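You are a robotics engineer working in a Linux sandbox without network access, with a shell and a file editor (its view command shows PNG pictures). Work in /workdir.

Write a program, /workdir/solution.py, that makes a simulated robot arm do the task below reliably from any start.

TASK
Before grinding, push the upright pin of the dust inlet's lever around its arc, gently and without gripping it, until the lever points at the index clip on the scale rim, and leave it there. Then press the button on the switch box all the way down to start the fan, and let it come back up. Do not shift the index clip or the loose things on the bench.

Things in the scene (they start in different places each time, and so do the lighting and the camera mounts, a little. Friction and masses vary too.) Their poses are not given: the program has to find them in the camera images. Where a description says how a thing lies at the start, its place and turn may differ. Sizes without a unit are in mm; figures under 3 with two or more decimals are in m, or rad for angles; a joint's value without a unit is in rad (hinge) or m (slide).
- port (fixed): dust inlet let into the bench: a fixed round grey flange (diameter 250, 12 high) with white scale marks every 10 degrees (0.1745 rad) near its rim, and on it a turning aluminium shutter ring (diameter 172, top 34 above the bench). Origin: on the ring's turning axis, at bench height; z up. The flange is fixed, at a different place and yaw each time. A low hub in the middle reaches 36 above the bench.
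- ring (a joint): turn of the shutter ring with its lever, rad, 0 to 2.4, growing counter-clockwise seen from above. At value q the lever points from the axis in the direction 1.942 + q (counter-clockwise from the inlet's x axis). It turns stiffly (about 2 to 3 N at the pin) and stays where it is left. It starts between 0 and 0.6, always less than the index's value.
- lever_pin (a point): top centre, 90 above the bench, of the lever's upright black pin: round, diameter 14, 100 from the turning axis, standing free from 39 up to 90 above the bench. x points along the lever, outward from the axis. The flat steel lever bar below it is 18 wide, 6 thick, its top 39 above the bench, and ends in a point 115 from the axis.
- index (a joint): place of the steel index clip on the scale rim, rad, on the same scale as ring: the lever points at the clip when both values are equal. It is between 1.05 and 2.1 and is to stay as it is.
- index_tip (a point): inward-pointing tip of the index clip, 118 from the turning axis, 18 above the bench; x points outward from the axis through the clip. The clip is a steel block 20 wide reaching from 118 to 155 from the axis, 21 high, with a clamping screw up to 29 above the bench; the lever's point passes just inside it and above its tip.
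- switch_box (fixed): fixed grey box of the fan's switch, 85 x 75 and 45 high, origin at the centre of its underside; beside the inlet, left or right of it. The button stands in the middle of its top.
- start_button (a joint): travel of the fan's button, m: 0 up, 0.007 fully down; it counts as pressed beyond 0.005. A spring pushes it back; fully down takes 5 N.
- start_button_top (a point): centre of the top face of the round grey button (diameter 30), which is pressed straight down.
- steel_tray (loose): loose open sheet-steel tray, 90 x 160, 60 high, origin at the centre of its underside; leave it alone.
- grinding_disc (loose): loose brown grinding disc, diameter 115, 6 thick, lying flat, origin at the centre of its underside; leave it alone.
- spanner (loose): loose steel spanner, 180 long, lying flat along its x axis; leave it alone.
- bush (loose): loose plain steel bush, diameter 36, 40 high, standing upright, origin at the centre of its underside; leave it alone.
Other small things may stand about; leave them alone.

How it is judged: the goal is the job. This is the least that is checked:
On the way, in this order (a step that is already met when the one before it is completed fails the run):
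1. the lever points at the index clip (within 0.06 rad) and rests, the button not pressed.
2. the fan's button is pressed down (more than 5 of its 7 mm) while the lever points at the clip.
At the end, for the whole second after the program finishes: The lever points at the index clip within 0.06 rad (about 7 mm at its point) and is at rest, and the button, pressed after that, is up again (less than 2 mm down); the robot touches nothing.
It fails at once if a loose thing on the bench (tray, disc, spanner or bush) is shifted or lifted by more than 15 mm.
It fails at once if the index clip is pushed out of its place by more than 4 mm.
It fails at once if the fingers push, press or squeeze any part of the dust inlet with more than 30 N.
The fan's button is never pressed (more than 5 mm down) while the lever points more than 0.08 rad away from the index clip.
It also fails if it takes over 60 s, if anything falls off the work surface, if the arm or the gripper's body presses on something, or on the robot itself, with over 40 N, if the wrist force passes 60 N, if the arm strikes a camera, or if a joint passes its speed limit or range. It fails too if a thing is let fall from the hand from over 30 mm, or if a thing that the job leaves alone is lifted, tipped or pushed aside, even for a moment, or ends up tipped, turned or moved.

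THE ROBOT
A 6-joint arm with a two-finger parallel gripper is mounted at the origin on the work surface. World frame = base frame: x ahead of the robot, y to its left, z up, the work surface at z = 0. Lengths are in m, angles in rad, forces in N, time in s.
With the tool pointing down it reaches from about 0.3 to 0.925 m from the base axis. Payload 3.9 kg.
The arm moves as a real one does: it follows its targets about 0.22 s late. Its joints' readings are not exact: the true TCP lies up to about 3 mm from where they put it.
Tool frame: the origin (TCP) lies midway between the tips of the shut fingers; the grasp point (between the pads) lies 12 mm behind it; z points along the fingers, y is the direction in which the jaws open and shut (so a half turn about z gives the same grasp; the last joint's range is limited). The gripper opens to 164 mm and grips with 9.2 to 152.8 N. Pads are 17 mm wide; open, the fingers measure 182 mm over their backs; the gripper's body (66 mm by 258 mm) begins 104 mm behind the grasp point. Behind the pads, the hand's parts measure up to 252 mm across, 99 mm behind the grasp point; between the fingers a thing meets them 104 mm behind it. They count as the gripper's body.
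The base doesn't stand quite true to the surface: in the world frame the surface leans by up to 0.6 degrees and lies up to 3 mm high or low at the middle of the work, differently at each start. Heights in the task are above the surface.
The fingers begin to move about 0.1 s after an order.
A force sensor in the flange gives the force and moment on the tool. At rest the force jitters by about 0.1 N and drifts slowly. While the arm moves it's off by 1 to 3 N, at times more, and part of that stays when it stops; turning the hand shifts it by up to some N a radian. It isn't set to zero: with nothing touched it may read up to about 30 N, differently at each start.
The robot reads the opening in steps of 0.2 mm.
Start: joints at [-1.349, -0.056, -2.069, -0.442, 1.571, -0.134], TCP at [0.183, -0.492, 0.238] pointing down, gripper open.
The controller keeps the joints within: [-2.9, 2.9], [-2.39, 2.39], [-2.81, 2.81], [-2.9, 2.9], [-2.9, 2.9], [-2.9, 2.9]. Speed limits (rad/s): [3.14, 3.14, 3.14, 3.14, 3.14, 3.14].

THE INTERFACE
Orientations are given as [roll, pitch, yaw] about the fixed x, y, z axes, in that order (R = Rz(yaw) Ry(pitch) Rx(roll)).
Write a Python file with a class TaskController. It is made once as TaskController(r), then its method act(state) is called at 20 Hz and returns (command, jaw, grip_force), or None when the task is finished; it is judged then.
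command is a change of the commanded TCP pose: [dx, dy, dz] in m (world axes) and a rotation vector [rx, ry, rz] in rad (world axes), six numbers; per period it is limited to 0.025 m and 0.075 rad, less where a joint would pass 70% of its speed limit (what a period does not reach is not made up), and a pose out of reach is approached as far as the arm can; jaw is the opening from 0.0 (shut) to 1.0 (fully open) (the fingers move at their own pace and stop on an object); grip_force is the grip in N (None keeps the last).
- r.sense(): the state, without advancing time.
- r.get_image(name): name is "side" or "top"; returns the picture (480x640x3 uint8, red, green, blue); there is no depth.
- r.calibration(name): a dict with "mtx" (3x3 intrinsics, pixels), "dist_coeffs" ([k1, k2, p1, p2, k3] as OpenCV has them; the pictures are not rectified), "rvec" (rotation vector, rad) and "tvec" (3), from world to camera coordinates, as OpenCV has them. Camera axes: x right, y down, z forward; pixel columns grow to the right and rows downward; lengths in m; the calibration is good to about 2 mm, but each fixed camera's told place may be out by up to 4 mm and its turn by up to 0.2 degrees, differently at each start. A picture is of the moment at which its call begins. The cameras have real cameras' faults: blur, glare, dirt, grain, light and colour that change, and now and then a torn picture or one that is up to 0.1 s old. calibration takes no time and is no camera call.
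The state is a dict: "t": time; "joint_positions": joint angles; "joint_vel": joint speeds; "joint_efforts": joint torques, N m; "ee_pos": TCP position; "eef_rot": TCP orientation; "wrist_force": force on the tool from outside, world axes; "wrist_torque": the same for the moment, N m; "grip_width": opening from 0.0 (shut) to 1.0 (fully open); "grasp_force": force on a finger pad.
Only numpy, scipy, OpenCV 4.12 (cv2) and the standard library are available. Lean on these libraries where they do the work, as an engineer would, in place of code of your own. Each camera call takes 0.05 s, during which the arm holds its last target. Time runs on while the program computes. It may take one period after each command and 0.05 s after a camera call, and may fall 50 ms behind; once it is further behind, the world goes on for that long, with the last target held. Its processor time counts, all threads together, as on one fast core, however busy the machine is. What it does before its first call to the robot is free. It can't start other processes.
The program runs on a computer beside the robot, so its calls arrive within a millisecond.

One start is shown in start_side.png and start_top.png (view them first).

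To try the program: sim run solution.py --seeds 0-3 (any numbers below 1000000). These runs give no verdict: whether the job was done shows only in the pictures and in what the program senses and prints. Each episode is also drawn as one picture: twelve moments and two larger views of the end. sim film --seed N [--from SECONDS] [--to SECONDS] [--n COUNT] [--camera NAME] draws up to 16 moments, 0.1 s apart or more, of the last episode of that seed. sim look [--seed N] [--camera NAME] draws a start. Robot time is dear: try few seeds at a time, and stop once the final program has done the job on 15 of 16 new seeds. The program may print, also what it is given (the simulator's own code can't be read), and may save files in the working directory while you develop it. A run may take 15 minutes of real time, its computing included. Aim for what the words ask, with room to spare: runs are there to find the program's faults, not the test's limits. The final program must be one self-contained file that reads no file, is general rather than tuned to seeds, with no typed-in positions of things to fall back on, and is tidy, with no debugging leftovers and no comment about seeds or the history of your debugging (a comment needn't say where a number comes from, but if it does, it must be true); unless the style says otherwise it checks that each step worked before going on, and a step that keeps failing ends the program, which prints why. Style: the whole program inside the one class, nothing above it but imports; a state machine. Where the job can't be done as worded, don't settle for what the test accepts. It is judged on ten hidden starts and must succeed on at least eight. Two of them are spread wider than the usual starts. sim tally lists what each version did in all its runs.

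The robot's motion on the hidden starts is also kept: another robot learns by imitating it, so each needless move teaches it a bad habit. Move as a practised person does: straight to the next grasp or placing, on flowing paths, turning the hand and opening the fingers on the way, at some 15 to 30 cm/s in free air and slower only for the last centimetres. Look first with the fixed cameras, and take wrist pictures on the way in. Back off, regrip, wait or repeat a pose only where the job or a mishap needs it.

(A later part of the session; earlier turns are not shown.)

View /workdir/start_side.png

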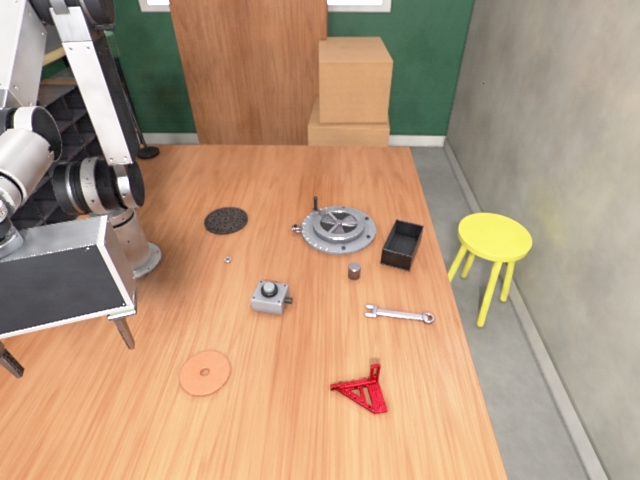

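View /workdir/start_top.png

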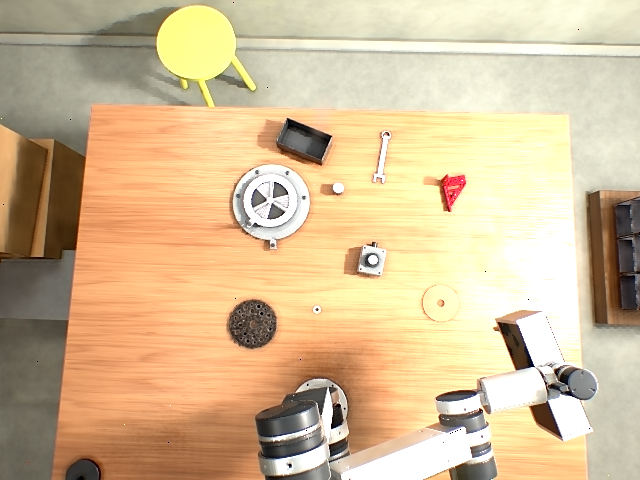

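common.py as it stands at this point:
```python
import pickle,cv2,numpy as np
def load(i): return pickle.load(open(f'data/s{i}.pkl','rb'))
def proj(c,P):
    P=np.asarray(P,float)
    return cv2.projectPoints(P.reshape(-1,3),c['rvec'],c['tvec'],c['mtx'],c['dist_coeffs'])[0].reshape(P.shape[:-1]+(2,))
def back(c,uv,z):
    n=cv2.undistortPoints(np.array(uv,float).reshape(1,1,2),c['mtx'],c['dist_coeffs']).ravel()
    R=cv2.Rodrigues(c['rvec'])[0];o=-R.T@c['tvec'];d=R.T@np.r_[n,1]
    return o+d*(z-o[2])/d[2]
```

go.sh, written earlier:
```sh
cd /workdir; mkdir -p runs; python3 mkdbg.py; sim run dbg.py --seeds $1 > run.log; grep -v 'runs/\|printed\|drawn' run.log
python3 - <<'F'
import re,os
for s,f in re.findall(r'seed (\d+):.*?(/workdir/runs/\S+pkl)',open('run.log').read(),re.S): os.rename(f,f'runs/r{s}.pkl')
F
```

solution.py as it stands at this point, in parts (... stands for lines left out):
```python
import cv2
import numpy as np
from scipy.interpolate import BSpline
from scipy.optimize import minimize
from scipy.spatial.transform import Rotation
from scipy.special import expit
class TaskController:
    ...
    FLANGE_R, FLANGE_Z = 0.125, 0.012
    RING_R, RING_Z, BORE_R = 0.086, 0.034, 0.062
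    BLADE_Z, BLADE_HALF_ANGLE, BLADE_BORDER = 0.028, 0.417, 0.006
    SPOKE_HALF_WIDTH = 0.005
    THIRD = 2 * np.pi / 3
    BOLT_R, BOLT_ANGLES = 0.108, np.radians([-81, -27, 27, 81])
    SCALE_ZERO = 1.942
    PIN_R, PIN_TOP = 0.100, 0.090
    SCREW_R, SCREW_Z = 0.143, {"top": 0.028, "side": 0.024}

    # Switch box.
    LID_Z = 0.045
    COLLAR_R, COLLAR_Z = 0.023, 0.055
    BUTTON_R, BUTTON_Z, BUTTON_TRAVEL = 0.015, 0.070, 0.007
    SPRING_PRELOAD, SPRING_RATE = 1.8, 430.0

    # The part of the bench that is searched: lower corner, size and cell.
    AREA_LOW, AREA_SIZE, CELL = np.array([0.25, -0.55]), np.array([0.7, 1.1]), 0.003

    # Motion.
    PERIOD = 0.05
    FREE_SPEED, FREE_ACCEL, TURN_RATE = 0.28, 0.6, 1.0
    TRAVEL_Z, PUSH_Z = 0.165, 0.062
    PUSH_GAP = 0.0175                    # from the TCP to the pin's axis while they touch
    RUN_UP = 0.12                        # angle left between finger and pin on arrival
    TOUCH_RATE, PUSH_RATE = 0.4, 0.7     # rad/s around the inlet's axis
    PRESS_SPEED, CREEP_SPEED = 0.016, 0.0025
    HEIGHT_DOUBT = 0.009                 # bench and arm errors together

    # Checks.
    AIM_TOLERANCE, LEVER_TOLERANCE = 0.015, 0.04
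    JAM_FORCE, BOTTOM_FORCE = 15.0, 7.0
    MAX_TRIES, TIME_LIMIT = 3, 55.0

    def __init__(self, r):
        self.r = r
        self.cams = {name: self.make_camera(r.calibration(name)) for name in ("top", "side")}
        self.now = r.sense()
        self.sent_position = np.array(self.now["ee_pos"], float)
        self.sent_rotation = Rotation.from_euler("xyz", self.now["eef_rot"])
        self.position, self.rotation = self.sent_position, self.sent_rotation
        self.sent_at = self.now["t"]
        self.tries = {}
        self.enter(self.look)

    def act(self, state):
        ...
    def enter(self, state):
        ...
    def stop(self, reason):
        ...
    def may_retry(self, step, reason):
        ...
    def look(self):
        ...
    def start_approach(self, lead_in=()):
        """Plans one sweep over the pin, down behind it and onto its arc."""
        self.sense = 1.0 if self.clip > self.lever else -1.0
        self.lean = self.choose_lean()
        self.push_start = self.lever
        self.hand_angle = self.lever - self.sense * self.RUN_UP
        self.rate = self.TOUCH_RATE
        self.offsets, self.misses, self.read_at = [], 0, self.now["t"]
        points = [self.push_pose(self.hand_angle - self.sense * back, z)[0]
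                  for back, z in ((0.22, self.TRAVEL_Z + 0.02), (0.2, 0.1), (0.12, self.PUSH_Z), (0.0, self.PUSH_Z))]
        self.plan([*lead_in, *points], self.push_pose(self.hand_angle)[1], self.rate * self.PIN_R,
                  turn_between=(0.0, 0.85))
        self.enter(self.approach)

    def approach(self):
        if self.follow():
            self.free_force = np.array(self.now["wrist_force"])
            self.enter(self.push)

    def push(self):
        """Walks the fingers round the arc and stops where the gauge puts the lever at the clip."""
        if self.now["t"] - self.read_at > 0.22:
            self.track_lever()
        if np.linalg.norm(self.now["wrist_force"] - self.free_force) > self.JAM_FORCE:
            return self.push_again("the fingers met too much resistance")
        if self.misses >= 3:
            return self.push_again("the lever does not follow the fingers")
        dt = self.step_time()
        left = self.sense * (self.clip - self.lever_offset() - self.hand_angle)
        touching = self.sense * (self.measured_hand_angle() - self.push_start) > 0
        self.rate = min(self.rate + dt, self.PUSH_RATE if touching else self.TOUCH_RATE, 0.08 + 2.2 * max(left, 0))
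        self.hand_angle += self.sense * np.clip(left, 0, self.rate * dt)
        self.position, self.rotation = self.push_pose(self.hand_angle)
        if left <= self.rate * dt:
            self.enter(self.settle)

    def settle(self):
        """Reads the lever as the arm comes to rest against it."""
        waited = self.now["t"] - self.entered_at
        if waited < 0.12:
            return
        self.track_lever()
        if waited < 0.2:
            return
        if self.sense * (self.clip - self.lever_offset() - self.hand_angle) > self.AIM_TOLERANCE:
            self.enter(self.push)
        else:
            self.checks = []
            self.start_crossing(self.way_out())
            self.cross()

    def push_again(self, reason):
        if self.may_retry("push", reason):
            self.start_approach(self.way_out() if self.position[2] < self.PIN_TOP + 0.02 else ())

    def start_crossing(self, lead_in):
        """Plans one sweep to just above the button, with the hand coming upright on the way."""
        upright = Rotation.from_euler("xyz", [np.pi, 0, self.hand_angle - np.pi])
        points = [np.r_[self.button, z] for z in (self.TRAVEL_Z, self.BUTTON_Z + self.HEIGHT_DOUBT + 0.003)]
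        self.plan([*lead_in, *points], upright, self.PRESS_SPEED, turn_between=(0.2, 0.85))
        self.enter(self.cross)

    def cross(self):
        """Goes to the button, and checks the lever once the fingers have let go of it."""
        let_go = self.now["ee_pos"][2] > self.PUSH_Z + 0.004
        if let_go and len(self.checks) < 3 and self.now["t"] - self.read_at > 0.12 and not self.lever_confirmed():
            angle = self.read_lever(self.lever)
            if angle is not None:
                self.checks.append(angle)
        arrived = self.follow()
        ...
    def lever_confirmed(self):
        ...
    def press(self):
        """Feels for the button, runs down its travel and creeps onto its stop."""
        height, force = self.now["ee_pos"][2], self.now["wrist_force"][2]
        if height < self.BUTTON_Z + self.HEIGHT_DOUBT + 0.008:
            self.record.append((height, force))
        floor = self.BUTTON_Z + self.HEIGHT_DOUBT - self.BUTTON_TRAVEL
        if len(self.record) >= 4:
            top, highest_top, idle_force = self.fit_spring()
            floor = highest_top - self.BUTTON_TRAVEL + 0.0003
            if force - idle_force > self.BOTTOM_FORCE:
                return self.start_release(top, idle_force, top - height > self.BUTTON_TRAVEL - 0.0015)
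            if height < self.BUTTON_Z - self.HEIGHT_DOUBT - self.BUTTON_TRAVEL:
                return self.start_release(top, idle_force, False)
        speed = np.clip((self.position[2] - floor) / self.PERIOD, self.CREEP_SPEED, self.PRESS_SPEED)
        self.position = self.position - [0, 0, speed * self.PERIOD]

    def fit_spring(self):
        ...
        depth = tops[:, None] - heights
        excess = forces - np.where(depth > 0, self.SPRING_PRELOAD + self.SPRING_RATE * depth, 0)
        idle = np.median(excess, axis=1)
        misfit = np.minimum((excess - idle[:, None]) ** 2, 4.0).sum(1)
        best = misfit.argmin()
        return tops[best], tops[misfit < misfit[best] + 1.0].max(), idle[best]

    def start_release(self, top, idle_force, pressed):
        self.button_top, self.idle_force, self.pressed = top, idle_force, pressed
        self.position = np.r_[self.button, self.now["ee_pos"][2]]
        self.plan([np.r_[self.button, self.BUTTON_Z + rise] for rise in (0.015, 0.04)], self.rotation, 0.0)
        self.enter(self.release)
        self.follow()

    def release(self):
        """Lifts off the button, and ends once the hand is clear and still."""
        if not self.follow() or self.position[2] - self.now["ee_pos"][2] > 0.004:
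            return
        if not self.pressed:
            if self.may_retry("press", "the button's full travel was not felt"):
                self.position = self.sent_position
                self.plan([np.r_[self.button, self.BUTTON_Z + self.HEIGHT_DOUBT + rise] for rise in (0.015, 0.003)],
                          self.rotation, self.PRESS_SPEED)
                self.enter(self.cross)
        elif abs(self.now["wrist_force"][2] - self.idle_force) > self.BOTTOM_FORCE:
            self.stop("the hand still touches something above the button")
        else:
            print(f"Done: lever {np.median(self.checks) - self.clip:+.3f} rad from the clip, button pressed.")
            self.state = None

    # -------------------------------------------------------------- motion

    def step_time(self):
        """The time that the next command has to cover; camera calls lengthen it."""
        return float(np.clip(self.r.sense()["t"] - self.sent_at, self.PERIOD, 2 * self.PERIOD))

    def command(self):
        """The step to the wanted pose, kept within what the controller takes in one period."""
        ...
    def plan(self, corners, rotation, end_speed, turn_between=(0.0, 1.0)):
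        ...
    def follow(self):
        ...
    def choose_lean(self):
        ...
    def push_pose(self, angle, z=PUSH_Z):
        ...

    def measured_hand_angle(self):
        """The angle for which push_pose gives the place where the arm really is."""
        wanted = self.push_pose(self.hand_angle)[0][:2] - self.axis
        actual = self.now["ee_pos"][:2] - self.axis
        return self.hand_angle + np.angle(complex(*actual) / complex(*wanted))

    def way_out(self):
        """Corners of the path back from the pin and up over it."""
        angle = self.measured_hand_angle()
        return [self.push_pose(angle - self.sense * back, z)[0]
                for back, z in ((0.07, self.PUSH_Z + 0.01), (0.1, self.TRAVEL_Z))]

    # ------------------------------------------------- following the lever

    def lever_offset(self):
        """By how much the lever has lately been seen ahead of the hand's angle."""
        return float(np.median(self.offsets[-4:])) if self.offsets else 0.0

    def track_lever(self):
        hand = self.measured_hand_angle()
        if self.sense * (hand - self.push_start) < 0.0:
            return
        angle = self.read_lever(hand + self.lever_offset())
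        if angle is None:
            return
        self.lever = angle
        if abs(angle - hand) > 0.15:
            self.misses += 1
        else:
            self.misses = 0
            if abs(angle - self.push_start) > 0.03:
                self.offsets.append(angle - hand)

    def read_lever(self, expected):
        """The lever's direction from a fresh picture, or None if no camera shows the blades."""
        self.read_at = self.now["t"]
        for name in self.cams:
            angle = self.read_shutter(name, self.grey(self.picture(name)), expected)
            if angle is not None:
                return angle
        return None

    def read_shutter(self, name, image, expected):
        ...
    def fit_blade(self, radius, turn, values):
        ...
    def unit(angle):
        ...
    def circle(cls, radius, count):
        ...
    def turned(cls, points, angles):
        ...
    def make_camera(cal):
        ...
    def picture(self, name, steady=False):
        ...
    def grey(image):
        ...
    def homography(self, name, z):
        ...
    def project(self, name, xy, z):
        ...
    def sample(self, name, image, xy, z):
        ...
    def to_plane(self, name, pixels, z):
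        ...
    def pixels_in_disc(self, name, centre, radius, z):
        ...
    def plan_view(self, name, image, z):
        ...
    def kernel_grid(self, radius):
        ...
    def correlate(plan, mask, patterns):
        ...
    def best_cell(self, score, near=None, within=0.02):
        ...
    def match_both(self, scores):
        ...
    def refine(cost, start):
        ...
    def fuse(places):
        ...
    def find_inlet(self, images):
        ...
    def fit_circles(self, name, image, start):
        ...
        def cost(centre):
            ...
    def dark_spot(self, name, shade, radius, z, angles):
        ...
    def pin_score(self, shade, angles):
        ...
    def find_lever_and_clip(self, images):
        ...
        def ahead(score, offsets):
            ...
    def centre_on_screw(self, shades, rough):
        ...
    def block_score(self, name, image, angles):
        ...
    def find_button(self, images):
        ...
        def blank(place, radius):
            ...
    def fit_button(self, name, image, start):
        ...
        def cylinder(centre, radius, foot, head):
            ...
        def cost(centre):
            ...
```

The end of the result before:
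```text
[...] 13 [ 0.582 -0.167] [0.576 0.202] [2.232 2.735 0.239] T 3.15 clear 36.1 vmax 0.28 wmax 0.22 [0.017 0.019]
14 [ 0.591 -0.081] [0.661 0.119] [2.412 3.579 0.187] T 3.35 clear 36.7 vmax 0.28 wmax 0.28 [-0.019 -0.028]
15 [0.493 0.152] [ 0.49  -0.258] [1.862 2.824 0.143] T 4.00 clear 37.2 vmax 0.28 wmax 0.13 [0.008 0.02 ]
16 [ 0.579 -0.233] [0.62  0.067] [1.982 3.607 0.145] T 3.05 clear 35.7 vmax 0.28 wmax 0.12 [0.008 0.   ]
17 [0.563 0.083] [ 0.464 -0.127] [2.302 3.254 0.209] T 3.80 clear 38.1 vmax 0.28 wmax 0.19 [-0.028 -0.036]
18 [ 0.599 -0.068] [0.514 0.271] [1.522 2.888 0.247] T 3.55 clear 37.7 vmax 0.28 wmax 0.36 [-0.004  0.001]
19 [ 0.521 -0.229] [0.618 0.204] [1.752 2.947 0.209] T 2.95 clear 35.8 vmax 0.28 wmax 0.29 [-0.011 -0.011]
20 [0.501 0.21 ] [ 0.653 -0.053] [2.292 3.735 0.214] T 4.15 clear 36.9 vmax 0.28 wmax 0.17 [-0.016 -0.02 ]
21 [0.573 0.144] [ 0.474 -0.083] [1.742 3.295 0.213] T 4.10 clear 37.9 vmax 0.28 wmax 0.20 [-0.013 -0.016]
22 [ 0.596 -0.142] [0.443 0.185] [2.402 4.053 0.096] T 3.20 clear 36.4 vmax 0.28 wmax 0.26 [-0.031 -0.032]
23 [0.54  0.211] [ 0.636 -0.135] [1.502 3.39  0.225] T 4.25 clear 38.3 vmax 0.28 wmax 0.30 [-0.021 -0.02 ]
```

```bash
cd /workdir; cat > an.py <<'E'
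from common import *
import sys
from solution import TaskController as T
np.set_printoptions(precision=3,suppress=True,linewidth=220)
class R:
    def __init__(s,d):s.d=d;s.q=[]
    def sense(s):return s.d['log'][0][1]
    def calibration(s,n):return s.d['cal'][n]
    def get_image(s,n):return s.q.pop(0)
def ctl(s):
    d=pickle.load(open(f'runs/r{s}.pkl','rb'));c=T(R(d))
    for k in('axis','axis_seen','clip','inlet_yaw'):setattr(c,k,d[k])
    return d,c
if __name__=='__main__':
  V='-v' in sys.argv;tiles=[]
  for s in [int(a) for a in sys.argv[1:] if a!='-v']:
    d,c=ctl(s);L=d['log']
    ph=[(n,round(st['t'],2)) for i,(n,st,_,_) in enumerate(L) if i==0 or L[i-1][0]!=n]
    print('==',s,'axis',d['axis'],'idx %.2f lean %.2f'%(d['clip']-d['inlet_yaw']-1.942,d['lean']),'offs',np.array(d['offsets']),'checks',np.array(d.get('checks',[]))-d['clip'],'none',sum(r[4] is None for r in d['reads']),'/',len(d['reads']))
    if V: print(ph)
    P=[st['wrist_force'] for n,st,_,_ in L if n in('push','settle')]
    Q=np.array([(st['ee_pos'][2],st['wrist_force'][2]-d.get('idle_force',0)) for n,st,_,_ in L if n in('press','release')])
    if len(Q): print('   push F %.1f  button top %.1f depth %.1f peak %.1f  t_press %.2f'%(np.linalg.norm(P-P[0],axis=1).max(),d['button_top']*1e3,(d['button_top']-Q[:,0].min())*1e3,Q[:,1].max(),.05*sum(l[0]=='press' for l in L)))
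    if V:
        for r in d['reads']: print('   ',round(r[0],2),r[1],r[2],'hand-clip %.3f'%(r[5]-d['clip']),None if r[4] is None else round(r[4]-r[5],3))
        print(' '.join('%.1f:%.1f'%(a*1e3,b) for a,b in Q))
    row=[]
    sel=[[x for x in d['ims'] if x[3]=='settle' and x[0]=='top'][-1:]*3,[x for x in d['ims'] if x[3]=='end' and x[0]=='top'],[x for x in d['ims'] if x[3]=='end' and x[0]=='side']]
    for ims in sel:
        n=ims[0][0];c.r.q=[x[2] for x in ims];im=c.picture(n,True)
        k=np.arange(-170,170)*.001;G=np.stack(np.meshgrid(k,-k),-1).reshape(-1,2)
        xy=(d['axis_seen'][n]+c.turned(G,d['clip'])).reshape(340,340,2)
        t=c.sample(n,im,xy,.036).clip(0,255).astype(np.uint8)[:,:,::-1].copy()
        for a,col in((0,(0,255,0)),(.06,(0,0,255)),(-.06,(0,0,255))):
            for rr in(70,115,160):cv2.circle(t,(int(170+rr*np.cos(a)),int(round(170+rr*np.sin(a)))),1,col,-1)
        cv2.putText(t,str(s),(5,20),0,.6,(255,0,0),2);row.append(t)
    tiles.append(np.hstack(row))
  tiles+=[tiles[0]*0]*(len(tiles)%2)
  cv2.imwrite('pics/an.png',np.vstack([np.hstack(tiles[i:i+2]) for i in range(0,len(tiles),2)]))
E
bash go.sh 0-3; python3 an.py -v 0 1 2 3
```

View /workdir/pics/an.png

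```text
seed 0: ran (17.78 s, 0.08 s of it while the program computed)
  peaks (forces smoothed over 0.04 s; joint_speed as a share of its limit): {'wrist_N': 11.49, 'joint_speed': 0.34}
    Repeating the push: the fingers met too much resistance
    Done: lever +0.002 rad from the clip, button pressed.
seed 1: ran (13.06 s, 0.06 s of it while the program computed)
  peaks (forces smoothed over 0.04 s; joint_speed as a share of its limit): {'wrist_N': 14.85, 'joint_speed': 0.29}
    Done: lever +0.026 rad from the clip, button pressed.
seed 2: ran (13.83 s, 0.08 s of it while the program computed)
  peaks (forces smoothed over 0.04 s; joint_speed as a share of its limit): {'wrist_N': 10.66, 'joint_speed': 0.27}
    Done: lever +0.013 rad from the clip, button pressed.
seed 3: ran (13.22 s, 0.07 s of it while the program computed)
  peaks (forces smoothed over 0.04 s; joint_speed as a share of its limit): {'wrist_N': 12.72, 'joint_speed': 0.3}
    Done: lever -0.001 rad from the clip, button pressed.
4 run
== 0 axis [0.55  0.237] idx 2.10 lean 0.25 offs [ 0.129  0.021 -0.022 -0.036 -0.035 -0.031 -0.03  -0.03 ] checks [0.002] none 0 / 18
[('look', 0.0), ('approach', 0.43), ('push', 4.68), ('approach', 7.33), ('push', 9.08), ('settle', 11.13), ('cross', 11.43), ('press', 13.78), ('release', 15.48)]
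   push F 18.8  button top 70.8 depth 6.7 peak 9.9  t_press 1.70
    5.23 push top hand-clip -1.847 -0.006
    5.48 push top hand-clip -1.744 -0.005
    5.73 push top hand-clip -1.598 -0.001
    5.98 push top hand-clip -1.428 -0.039
    6.23 push top hand-clip -1.255 -0.039
    6.48 push top hand-clip -1.081 -0.029
    6.73 push top hand-clip -0.909 -0.036
    6.98 push top hand-clip -0.736 -0.035
    7.23 push top hand-clip -0.562 -0.033
    9.63 push top hand-clip -0.581 0.129
    9.88 push top hand-clip -0.476 0.021
    10.13 push top hand-clip -0.341 -0.022
    10.38 push top hand-clip -0.209 -0.036
    10.63 push top hand-clip -0.111 -0.035
    10.88 push top hand-clip -0.045 -0.031
    11.23 settle top hand-clip 0.020 -0.03
    11.33 settle top hand-clip 0.029 -0.03
    11.63 cross top hand-clip 0.022 -0.02
99.0:0.0 94.6:-0.6 90.8:-0.9 87.9:-0.7 85.6:0.7 83.8:-0.2 82.4:0.5 81.2:-0.3 80.1:0.4 79.0:0.2 78.1:-0.0 77.2:-0.0 76.3:-0.0 75.4:-0.6 74.5:0.2 73.7:0.5 72.9:-0.7 72.1:-0.5 71.2:-0.4 70.5:1.6 69.7:2.2 68.9:2.4 68.1:2.5 67.3:2.9 66.6:3.2 66.0:3.9 65.6:4.3 65.2:4.5 65.0:4.7 64.7:4.8 64.5:4.9 64.4:4.9 64.2:4.7 64.1:7.6 64.1:9.9 64.1:9.8 64.1:6.6 64.8:3.0 66.5:2.3 69.1:1.1 72.8:-1.9 77.6:-1.2 83.5:-0.7 89.3:-0.5 94.7:0.1 99.2:0.7 102.8:0.3 105.3:0.0 106.9:0.0
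== 1 axis [ 0.601 -0.134] idx 1.64 lean 0.09 offs [ 0.018 -0.058 -0.068 -0.068 -0.062 -0.069 -0.067 -0.062 -0.054 -0.04  -0.038] checks [0.026] none 0 / 12
[('look', 0.0), ('approach', 0.41), ('push', 3.36), ('settle', 6.16), ('cross', 6.46), ('press', 8.91), ('release', 10.76)]
   push F 9.8  button top 69.4 depth 6.6 peak 12.8  t_press 1.85
    3.91 push top hand-clip -1.196 0.018
    4.16 push top hand-clip -1.098 -0.058
    4.41 push top hand-clip -0.954 -0.068
    4.66 push top hand-clip -0.783 -0.068
    4.91 push top hand-clip -0.609 -0.062
    5.16 push top hand-clip -0.433 -0.069
    5.41 push top hand-clip -0.258 -0.067
    5.66 push top hand-clip -0.111 -0.062
    5.91 push top hand-clip -0.020 -0.054
    6.26 settle top hand-clip 0.052 -0.04
    6.36 settle top hand-clip 0.060 -0.038
    6.66 cross top hand-clip 0.050 -0.023
101.1:-2.2 96.2:-1.7 92.3:-2.0 89.2:-0.9 86.8:-0.5 84.8:0.2 83.2:0.4 81.8:-0.1 80.6:-0.6 79.5:-0.1 78.5:-0.6 77.6:-0.8 76.6:-0.1 75.7:0.3 74.9:0.3 74.0:0.3 73.2:0.3 72.4:0.4 71.6:0.4 70.7:-0.3 69.9:0.7 69.2:1.1 68.4:1.7 67.6:2.5 66.8:3.4 66.0:3.6 65.3:3.6 64.8:3.6 64.4:3.7 64.0:4.0 63.8:4.4 63.6:4.5 63.4:4.8 63.2:4.4 63.1:4.4 62.9:6.9 62.9:10.1 62.8:12.7 62.8:12.8 63.0:4.1 63.9:3.3 65.8:2.7 68.5:0.2 72.1:-1.5 76.9:-1.7 82.5:-1.0 88.4:-0.0 93.7:0.3 98.3:0.5 101.9:-0.1 104.5:-0.6 106.4:0.1
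== 2 axis [0.542 0.167] idx 1.55 lean 0.19 offs [-0.047 -0.043 -0.035 -0.033 -0.032 -0.026 -0.022 -0.019 -0.02 ] checks [0.013] none 0 / 11
[('look', 0.0), ('approach', 0.43), ('push', 4.43), ('settle', 6.83), ('cross', 7.13), ('press', 9.43), ('release', 11.53)]
   push F 6.8  button top 68.0 depth 7.1 peak 9.5  t_press 2.10
    4.98 push top hand-clip -0.968 -0.027
    5.23 push top hand-clip -0.866 -0.047
    5.48 push top hand-clip -0.721 -0.043
    5.73 push top hand-clip -0.553 -0.035
    5.98 push top hand-clip -0.379 -0.033
    6.23 push top hand-clip -0.210 -0.032
    6.48 push top hand-clip -0.089 -0.026
    6.73 push top hand-clip -0.019 -0.022
    6.93 settle top hand-clip 0.015 -0.019
    7.03 settle top hand-clip 0.024 -0.02
    7.33 cross top hand-clip 0.023 -0.01
96.2:-0.0 92.4:-0.8 89.4:-0.4 87.1:-0.6 85.2:0.3 83.7:0.0 82.4:-0.2 81.3:0.1 80.2:-0.0 79.3:-0.7 78.3:-0.5 77.4:0.0 76.5:0.9 75.7:0.0 74.8:-0.2 74.0:-0.1 73.2:0.2 72.4:-0.1 71.6:-0.1 70.7:0.4 69.9:0.4 69.1:-0.4 68.3:0.0 67.6:1.8 66.8:1.2 66.0:2.3 65.2:2.6 64.5:3.1 63.8:3.5 63.2:3.5 62.8:3.6 62.5:4.0 62.2:4.1 62.0:4.5 61.8:4.5 61.7:4.7 61.5:4.8 61.4:5.5 61.2:5.0 61.1:5.1 61.0:5.4 60.9:8.0 60.9:9.5 60.9:9.3 61.0:5.9 61.6:3.3 63.4:2.8 66.1:1.8 69.7:-1.1 74.7:-1.5 80.8:0.5 87.1:1.2 92.8:0.2 97.8:0.1 101.8:-0.2 104.7:0.8 106.7:0.6
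== 3 axis [ 0.629 -0.24 ] idx 1.54 lean 0.18 offs [0.018 0.008 0.019 0.026 0.022 0.022 0.02  0.021 0.02  0.021] checks [-0.001] none 0 / 12
[('look', 0.0), ('approach', 0.42), ('push', 3.32), ('settle', 5.97), ('cross', 6.27), ('press', 8.82), ('release', 10.87)]
   push F 6.5  button top 65.8 depth 6.7 peak 11.7  t_press 2.05
    3.87 push top hand-clip -1.139 0.002
    4.12 push top hand-clip -1.034 0.018
    4.37 push top hand-clip -0.887 0.008
    4.62 push top hand-clip -0.715 0.019
    4.87 push top hand-clip -0.542 0.026
    5.12 push top hand-clip -0.368 0.022
    5.37 push top hand-clip -0.216 0.022
    5.62 push top hand-clip -0.120 0.02
    5.87 push top hand-clip -0.059 0.021
    6.07 settle top hand-clip -0.030 0.02
    6.17 settle top hand-clip -0.024 0.021
    6.47 cross top hand-clip -0.034 0.033
99.9:-1.4 95.2:-1.5 91.4:-0.8 88.5:-1.1 86.1:-0.5 84.2:-0.4 82.7:-0.3 81.4:0.2 80.2:0.2 79.1:0.0 78.1:-0.1 77.2:-0.3 76.3:-0.0 75.4:0.3 74.6:0.4 73.7:0.7 72.9:0.4 72.1:0.3 71.2:0.5 70.4:0.7 69.6:0.1 68.8:0.0 68.0:0.3 67.2:0.2 66.4:0.3 65.6:1.5 64.9:1.9 64.1:2.7 63.3:2.7 62.5:3.1 61.8:3.2 61.2:3.2 60.7:3.5 60.4:4.0 60.1:4.5 59.9:4.4 59.7:4.4 59.5:4.5 59.3:4.2 59.2:5.2 59.1:9.0 59.1:11.2 59.1:11.7 59.2:5.2 60.0:3.7 61.8:2.0 64.4:0.4 68.0:-1.9 72.8:-0.7 78.7:-1.7 84.8:-0.7 90.7:1.2 95.8:0.4 99.9:-0.2 103.0:0.1 105.3:0.3 106.8:0.2
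```

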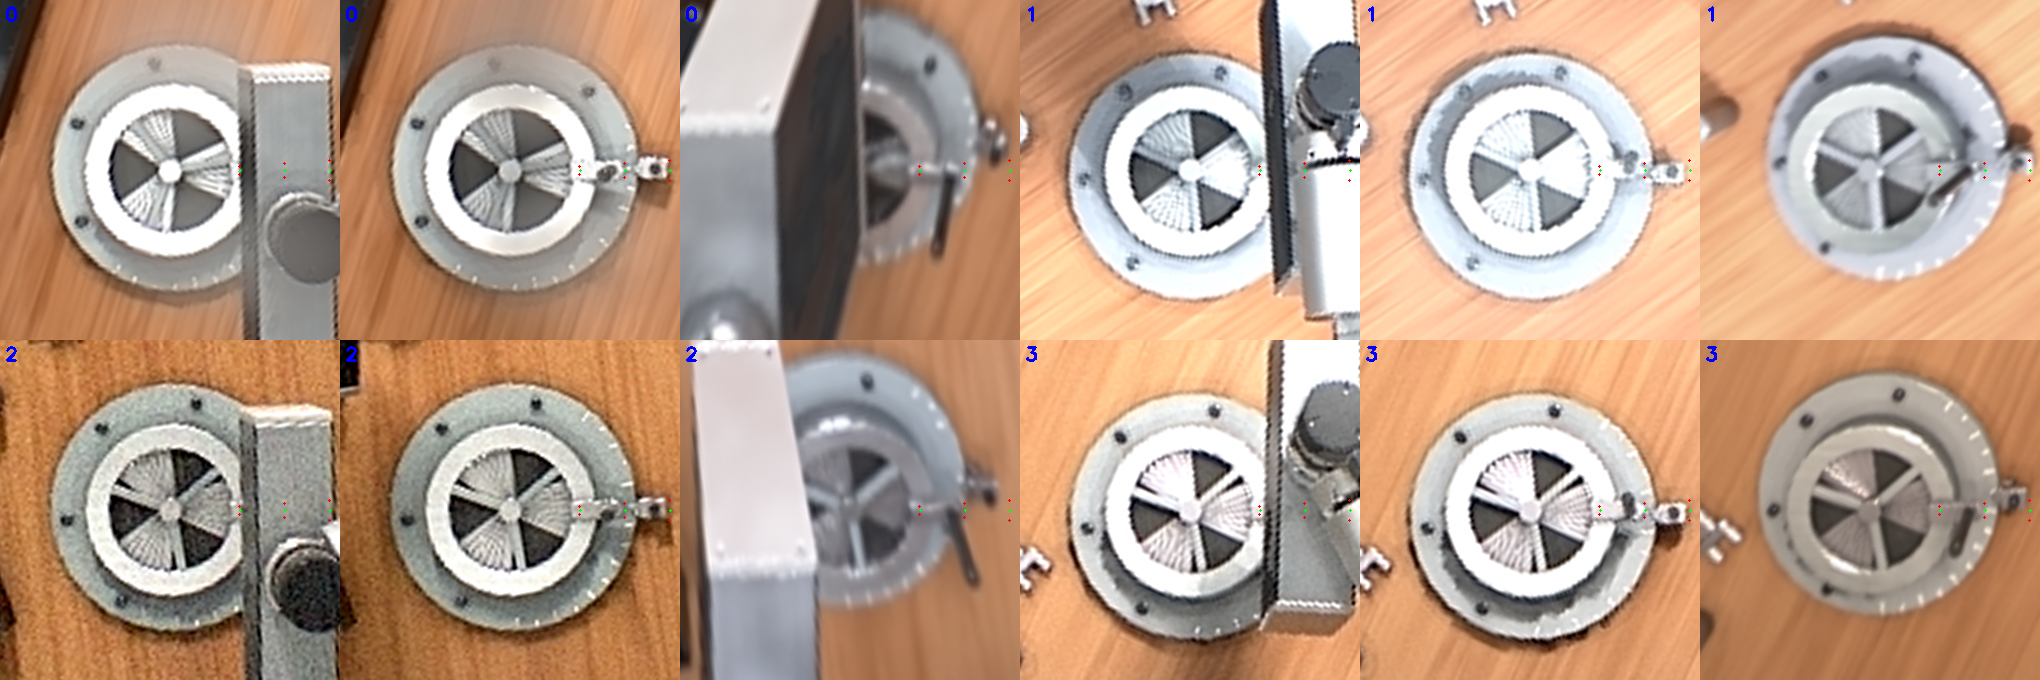

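```bash
cd /workdir; python3 - <<'E'
s=open('solution.py').read()
def rep(a,b):
    global s
    assert s.count(a)==1,a
    s=s.replace(a,b)
rep('''            self.free_force = np.array(self.now["wrist_force"])
''','''            self.forces = []
''')
rep('''        if np.linalg.norm(self.now["wrist_force"] - self.free_force) > self.JAM_FORCE:
''','''        # The sensor's zero wanders as the hand turns, so only a quick rise counts as a jam.
        self.forces = self.forces[-8:] + [np.array(self.now["wrist_force"])]
        if np.linalg.norm(self.forces[-1] - self.forces[0]) > self.JAM_FORCE:
''')
rep("abs(angle - self.push_start) > 0.03","abs(angle - self.push_start) > 0.08")
rep("0.015, 0.070, 0.007","0.015, 0.069, 0.007")
rep("0.016, 0.0025","0.02, 0.0025")
rep("(self.TRAVEL_Z, self.BUTTON_Z + self.HEIGHT_DOUBT + 0.003)","(self.TRAVEL_Z, self.BUTTON_Z + self.HEIGHT_DOUBT)")
rep("for rise in (0.015, 0.003)]","for rise in (0.012, 0.0)]")
open('solution.py','w').write(s)
E
cat > ind.py <<'E'
from an import *
def bar(c,n,im,g):
    a=g+np.arange(-.09,.09,.002);rs=np.r_[np.arange(.066,.084,.003),np.arange(.089,.106,.002)];sc=0
    for side in(-1,1):
        v=[c.sample(n,im,c.axis_seen[n]+c.turned([[r,side*(.009+e)] for r in rs],a),.038) for e in(-.0015,.0015)]
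        sc=sc+np.sqrt(np.linalg.norm(v[0]-v[1],axis=-1)+3).mean(-1)
    return a[cv2.GaussianBlur(sc[None],(0,0),4)[0].argmax()]
def pin(c,im,g):
    a=g+np.arange(-.12,.12,.002);sh=np.log(c.grey(im)+20);foot=c.axis_seen['side']+.1*c.unit(a)
    l,m,r=(c.sample('side',sh,foot[:,None]+[x,0],np.linspace(.055,.082,9)).mean(-1) for x in(-.012,0,.012))
    sc=(l+r)/2-m;return np.average(a,weights=np.maximum(sc-.5*sc.max(),1e-9))
for s in map(int,sys.argv[1:]):
    d,c=ctl(s);o=[]
    for tag,g in(('look',d['push_start']),('end',d['clip'])):
        im={}
        for n in c.cams: c.r.q=[x[2] for x in d['ims'] if x[3]==tag and x[0]==n];im[n]=c.picture(n,True)
        o.append(np.array([bar(c,'top',im['top'],g),pin(c,im['side'],g) if abs(np.sin(g))>.55 else np.nan]+[c.read_shutter(n,c.grey(im[n]),g) or np.nan for n in im])-g)
    print(s,'q1 %.2f'%(d['clip']-d['inlet_yaw']-1.942),'start bar/pin/top/side',o[0],' end',o[1])
E
python3 ind.py 1 2 3; bash go.sh 4-11; python3 an.py 4 5 6 7 8 9 10 11; python3 ind.py 4 5 6 7 8 9 10 11
```

View /workdir/pics/an.png

```text
1 q1 1.64 start bar/pin/top/side [0.022   nan 0.039 0.045]  end [ 0.01   0.041  0.029 -0.027]
2 q1 1.55 start bar/pin/top/side [ 0.002  0.    -0.011 -0.004]  end [0.018   nan 0.013   nan]
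3 q1 1.54 start bar/pin/top/side [-0.038 -0.03  -0.041 -0.047]  end [ 0.01     nan -0.001 -0.001]
seed 4: ran (13.65 s)
  peaks (forces smoothed over 0.04 s; joint_speed as a share of its limit): {'wrist_N': 10.57, 'joint_speed': 0.3}
    Done: lever -0.000 rad from the clip, button pressed.
seed 5: ran (11.97 s, 0.07 s of it while the program computed)
  peaks (forces smoothed over 0.04 s; joint_speed as a share of its limit): {'wrist_N': 11.3, 'joint_speed': 0.3}
    Done: lever -0.009 rad from the clip, button pressed.
seed 6: ran (13.52 s, 0.07 s of it while the program computed)
  peaks (forces smoothed over 0.04 s; joint_speed as a share of its limit): {'wrist_N': 12.53, 'joint_speed': 0.28}
    Done: lever -0.002 rad from the clip, button pressed.
seed 7: ran (13.41 s, 0.06 s of it while the program computed)
  peaks (forces smoothed over 0.04 s; joint_speed as a share of its limit): {'wrist_N': 10.39, 'joint_speed': 0.31}
    Done: lever -0.002 rad from the clip, button pressed.
seed 8: ran (13.47 s, 0.07 s of it while the program computed)
  peaks (forces smoothed over 0.04 s; joint_speed as a share of its limit): {'wrist_N': 17.4, 'joint_speed': 0.32}
    Done: lever -0.007 rad from the clip, button pressed.
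seed 9: ran (13.25 s, 0.05 s of it while the program computed)
  peaks (forces smoothed over 0.04 s; joint_speed as a share of its limit): {'wrist_N': 11.98, 'joint_speed': 0.28}
    Done: lever +0.005 rad from the clip, button pressed.
seed 10: ran (14.43 s, 0.08 s of it while the program computed)
  peaks (forces smoothed over 0.04 s; joint_speed as a share of its limit): {'wrist_N': 11.14, 'joint_speed': 0.28}
    Done: lever -0.004 rad from the clip, button pressed.
seed 11: ran (13.56 s, 0.06 s of it while the program computed)
  peaks (forces smoothed over 0.04 s; joint_speed as a share of its limit): {'wrist_N': 14.99, 'joint_speed': 0.33}
    Done: lever -0.010 rad from the clip, button pressed.
8 run
== 4 axis [0.565 0.16 ] idx 1.58 lean 0.21 offs [0.051 0.031 0.033 0.035 0.027 0.021 0.015 0.014 0.018 0.018] checks [-0.] none 0 / 12
   push F 8.4  button top 72.4 depth 7.4 peak 10.0  t_press 1.50
== 5 axis [ 0.593 -0.233] idx 1.30 lean 0.26 offs [-0.007 -0.004 -0.012 -0.017 -0.023 -0.024 -0.029 -0.029] checks [-0.009] none 0 / 10
   push F 5.2  button top 70.2 depth 7.6 peak 11.1  t_press 1.60
== 6 axis [0.494 0.241] idx 1.17 lean 0.12 offs [0.023 0.005 0.013 0.018 0.013 0.011 0.011 0.009] checks [-0.002] none 0 / 10
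   push F 4.4  button top 71.8 depth 7.5 peak 10.8  t_press 1.55
== 7 axis [ 0.58  -0.204] idx 1.54 lean 0.24 offs [ 0.019  0.004  0.011  0.011  0.011  0.006 -0.002 -0.002 -0.002 -0.002] checks [-0.002] none 0 / 12
   push F 5.8  button top 73.0 depth 8.2 peak 11.0  t_press 2.05
== 8 axis [0.528 0.248] idx 1.46 lean 0.24 offs [0.029 0.039 0.038 0.037 0.04  0.034 0.029 0.026 0.024 0.024 0.024] checks [-0.007] none 0 / 13
   push F 10.7  button top 69.2 depth 7.2 peak 15.6  t_press 1.30
== 9 axis [ 0.627 -0.199] idx 1.82 lean 0.07 offs [-0.016 -0.018 -0.021 -0.026 -0.029 -0.03  -0.027 -0.025 -0.028 -0.025] checks [0.005] none 0 / 12
   push F 9.5  button top 68.2 depth 7.2 peak 11.4  t_press 1.80
== 10 axis [0.649 0.204] idx 1.35 lean 0.21 offs [ 0.012  0.009 -0.009 -0.009 -0.009 -0.011 -0.02  -0.023 -0.021 -0.022] checks [-0.004] none 0 / 12
   push F 5.6  button top 70.4 depth 7.3 peak 10.0  t_press 1.50
== 11 axis [0.423 0.252] idx 1.30 lean 0.06 offs [0.055 0.063 0.059 0.059 0.051 0.045 0.041 0.043] checks [-0.01] none 0 / 10
   push F 7.7  button top 65.6 depth 6.7 peak 13.6  t_press 1.60
4 q1 1.58 start bar/pin/top/side [-0.004 -0.011 -0.013 -0.012]  end [-0.004    nan -0.001    nan]
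5 q1 1.30 start bar/pin/top/side [-0.038 -0.027 -0.028 -0.04 ]  end [-0.008    nan -0.009 -0.003]
6 q1 1.17 start bar/pin/top/side [-0.004 -0.002 -0.012 -0.028]  end [ 0.004    nan -0.001    nan]
7 q1 1.54 start bar/pin/top/side [-0.036 -0.021 -0.04  -0.033]  end [ 0.002    nan -0.003 -0.004]
8 q1 1.46 start bar/pin/top/side [-0.02   0.002 -0.019 -0.047]  end [ 0.    -0.081 -0.007    nan]
9 q1 1.82 start bar/pin/top/side [-0.068    nan -0.036 -0.007]  end [-0.004  0.025  0.004 -0.011]
10 q1 1.35 start bar/pin/top/side [-0.012 -0.005 -0.011 -0.012]  end [-0.01     nan -0.004 -0.003]
11 q1 1.30 start bar/pin/top/side [ 0.004 -0.001  0.004  0.004]  end [-0.008    nan -0.009    nan]
```

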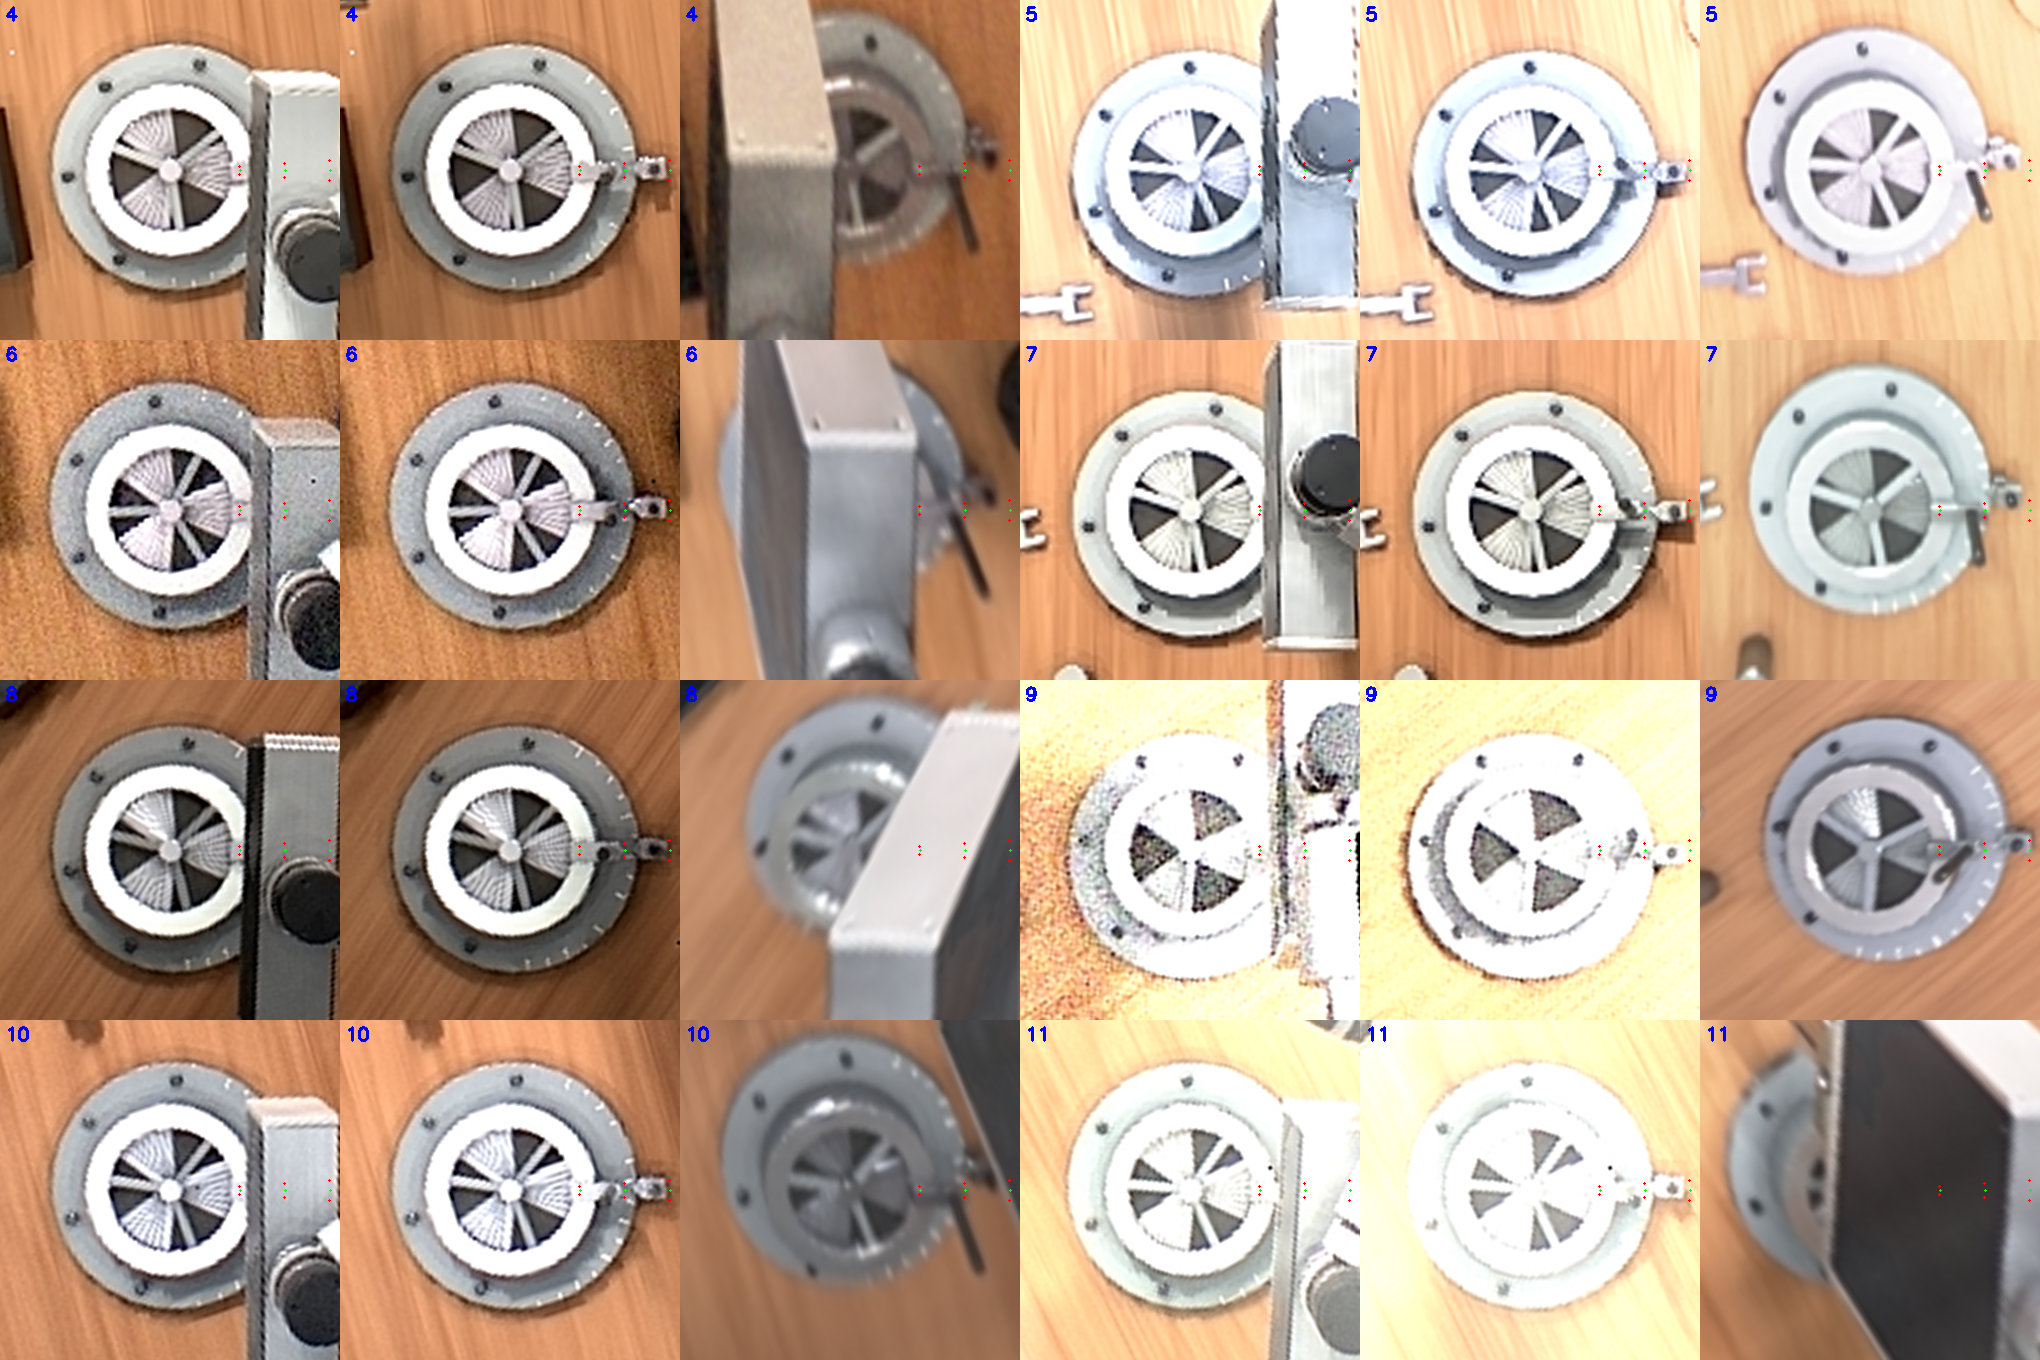

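```bash
cd /workdir; python3 - <<'E'
s=open('solution.py').read()
def rep(a,b):
    global s
    assert s.count(a)==1,a
    s=s.replace(a,b)
def between(a,b,new):
    global s
    i=s.index(a);j=s.index(b,i);s=s[:i]+new+s[j:]
rep("0.015, 0.069, 0.007","0.015, 0.070, 0.007")
rep("AIM_TOLERANCE, LEVER_TOLERANCE = 0.015, 0.04","AIM_TOLERANCE, LEVER_TOLERANCE = 0.02, 0.04")
rep("        self.tries = {}\n","        self.tries, self.offsets = {}, []\n")
rep('''        self.hand_angle = self.lever - self.sense * self.RUN_UP
''','''        self.hand_angle = self.lever - self.lever_offset() - self.sense * self.RUN_UP
''')
rep("self.offsets, self.misses, self.read_at = [], 0, self.now[\"t\"]","self.misses, self.read_at = 0, self.now[\"t\"]")
between('    def push(self)','    def start_crossing','''    def push(self):
        """Walks the fingers round the arc and stops where the gauge puts the lever at the clip."""
        touching = self.sense * (self.measured_hand_angle() + self.lever_offset() - self.push_start) > 0
        if touching and self.now["t"] - self.read_at > 0.22:
            offset = self.read_offset()
            if offset is not None and abs(self.lever - self.push_start) > 0.08:
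                self.offsets.append(offset)
        # The sensor's zero wanders as the hand turns, so only a quick rise counts as a jam.
        self.forces = self.forces[-8:] + [np.array(self.now["wrist_force"])]
        if np.linalg.norm(self.forces[-1] - self.forces[0]) > self.JAM_FORCE:
            return self.push_again("the fingers met too much resistance")
        if self.misses >= 3:
            return self.push_again("the lever does not follow the fingers")

        dt = self.step_time()
        left = max(self.sense * (self.clip - self.lever_offset() - self.hand_angle), 0.0)
        self.rate = min(self.rate + dt, self.PUSH_RATE if touching else self.TOUCH_RATE, 0.08 + 2.2 * left)
        self.hand_angle += self.sense * min(left, self.rate * dt)
        self.position, self.rotation = self.push_pose(self.hand_angle)
        if left <= self.rate * dt:
            self.rest_offsets = []
            self.enter(self.settle)

    def settle(self):
        """Reads the lever as the arm comes to rest, and pushes on if it is still short of the clip."""
        waited = self.now["t"] - self.entered_at
        if waited < 0.12:
            return
        offset = self.read_offset()
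        if offset is not None:
            self.rest_offsets.append(offset)
        if waited < 0.22:
            return
        short = [self.sense * (self.clip - self.hand_angle - offset) for offset in self.rest_offsets]
        if short and min(short) > self.AIM_TOLERANCE:
            self.offsets = self.rest_offsets
            self.enter(self.push)
        else:
            self.checks = []
            self.start_crossing()

    def push_again(self, reason):
        if self.may_retry("push", reason):
            self.start_approach(self.way_out())

''')
rep("def start_crossing(self, lead_in):","def start_crossing(self):")
rep('''self.plan([*lead_in, *points], upright, self.PRESS_SPEED, turn_between=(0.2, 0.85))
        self.enter(self.cross)
''','''self.plan([*self.way_out(), *points], upright, self.PRESS_SPEED, turn_between=(0.2, 0.85))
        self.enter(self.cross)
        self.follow()
''')
between('    def way_out','    # ------------------------------------------------- following','''    def way_out(self):
        """Corners of the path back from the pin and up over it."""
        if self.position[2] > self.PUSH_Z + 0.01:
            return [np.r_[self.position[:2], self.TRAVEL_Z + 0.01]]
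        angle = self.measured_hand_angle()
        return [self.push_pose(angle - self.sense * back, z)[0]
                for back, z in ((0.07, self.PUSH_Z + 0.01), (0.1, self.TRAVEL_Z))]

''')
between('    def track_lever','    def read_lever','''    def read_offset(self):
        """The lever's lead over the hand's angle, or None if it is hidden or not at the fingers."""
        hand = self.measured_hand_angle()
        angle = self.read_lever(hand + self.lever_offset())
        if angle is None:
            return None
        self.lever = angle
        self.misses = self.misses + 1 if abs(angle - hand) > 0.16 else 0
        return None if self.misses else angle - hand

''')
between('    def start_release','    # -------------------------------------------------------------- motion','''    def start_release(self, top, idle_force, pressed):
        self.button_top, self.idle_force, self.pressed = top, idle_force, pressed
        self.sprang_back = False
        self.position = np.r_[self.button, self.now["ee_pos"][2]]
        self.plan([np.r_[self.button, self.BUTTON_Z + rise] for rise in (0.015, 0.04)], self.rotation, 0.0)
        self.enter(self.release)
        self.follow()

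    def release(self):
        """Lifts off the button, feeling it follow, and ends once the hand is clear."""
        height, force = self.now["ee_pos"][2], self.now["wrist_force"][2] - self.idle_force
        if 0 < self.button_top - height < self.BUTTON_TRAVEL - 0.001 and force > self.SPRING_PRELOAD / 2:
            self.sprang_back = True
        if not self.follow() or self.position[2] - height > 0.004:
            return
        if self.pressed and self.sprang_back:
            print(f"Done: lever {np.median(self.checks) - self.clip:+.3f} rad from the clip, button pressed.")
            self.state = None
        elif self.pressed:
            self.stop("the button was pressed, but was not felt to come back up")
        elif self.may_retry("press", "the button's full travel was not felt"):
            self.plan([np.r_[self.button, self.BUTTON_Z + self.HEIGHT_DOUBT + rise] for rise in (0.012, 0.0)],
                      self.rotation, self.PRESS_SPEED)
            self.enter(self.cross)

''')
open('solution.py','w').write(s)
E
cat > stress.py <<'E'
from common import *
from solution import TaskController as T
import an
np.set_printoptions(precision=3,suppress=True,linewidth=220)
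rng=np.random.default_rng(0)
def degrade(im,p,spots):
    x=im.astype(np.float32)*p['gain']*p['col']
    Y,X=np.mgrid[:480,:640]
    for (u,v),r,a,col in spots: w=a*np.exp(-((X-u)**2+(Y-v)**2)/2/r**2)[...,None];x=x*(1-w)+w*col
    x=cv2.GaussianBlur(x,(0,0),p['blur'])
    return (x+rng.normal(0,p['noise'],x.shape)).clip(0,255).astype(np.uint8)
class R:
    def __init__(s,d):s.d=d;s.k=0;s.f=lambda n,i:i
    def sense(s):return s.d['st']
    def calibration(s,n):return s.d['cal'][n]
    def get_image(s,n):s.k+=1;return s.f(n,s.d[n][s.k%3])
def see(r):
    c=T(r);im={n:c.picture(n,True) for n in c.cams}
    return c,c.find_inlet(im) or c.find_lever_and_clip(im) or c.find_button(im)
E=[];none=0;N=0
for s in range(24):
    r=R(load(s));c0,_=see(r);l0=c0.read_shutter('top',c0.grey(c0.picture('top',True)),c0.lever)
    for k in range(6):
        P={n:dict(gain=rng.uniform(.5,1.35),col=rng.uniform(.88,1.12,3).astype(np.float32),blur=rng.uniform(.3,1),noise=rng.uniform(2,12)) for n in c0.cams}
        S={n:[(c0.project(n,q,.04)+rng.normal(0,20,2),rng.uniform(15,40),rng.uniform(0,.65),rng.choice([60,160,255])) for q in(c0.axis,c0.button)] for n in P}
        r.f=lambda n,i:degrade(i,P[n],S[n]);c,m=see(r);N+=1
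        if m: print(s,k,'missing',m,P['top']['gain']);continue
        l=c.read_lever(c.lever)
        e=[np.linalg.norm(c.axis-c0.axis)*1e3,np.linalg.norm(c.button-c0.button)*1e3,abs(c.clip-c0.clip),abs(c.lever-c0.lever),abs(c.inlet_yaw-c0.inlet_yaw),np.nan if l is None else abs(l-l0)]
        E.append(e)
        if not np.all(np.array(e)<[2,4,.02,.06,.05,.025]):print(s,k,np.array(e),P['top'])
print(N,np.nanpercentile(E,[50,95,100],axis=0))
E
python3 stress.py
```

```text
4 0 [0.48  0.125 0.001 0.02  0.      nan] {'gain': 0.7472934885090536, 'col': array([1.065, 1.117, 1.056], dtype=float32), 'blur': 0.6852966135181939, 'noise': 11.090017299781339}
14 4 [0.991 0.352 0.001 0.06  0.    0.001] {'gain': 0.7200258261228577, 'col': array([1.033, 0.974, 1.076], dtype=float32), 'blur': 0.7833547847121028, 'noise': 2.3857400190503912}
144 [[0.195 0.208 0.002 0.01  0.    0.001]
 [0.735 0.814 0.005 0.03  0.01  0.009]
 [1.203 1.804 0.007 0.06  0.02  0.024]]
```

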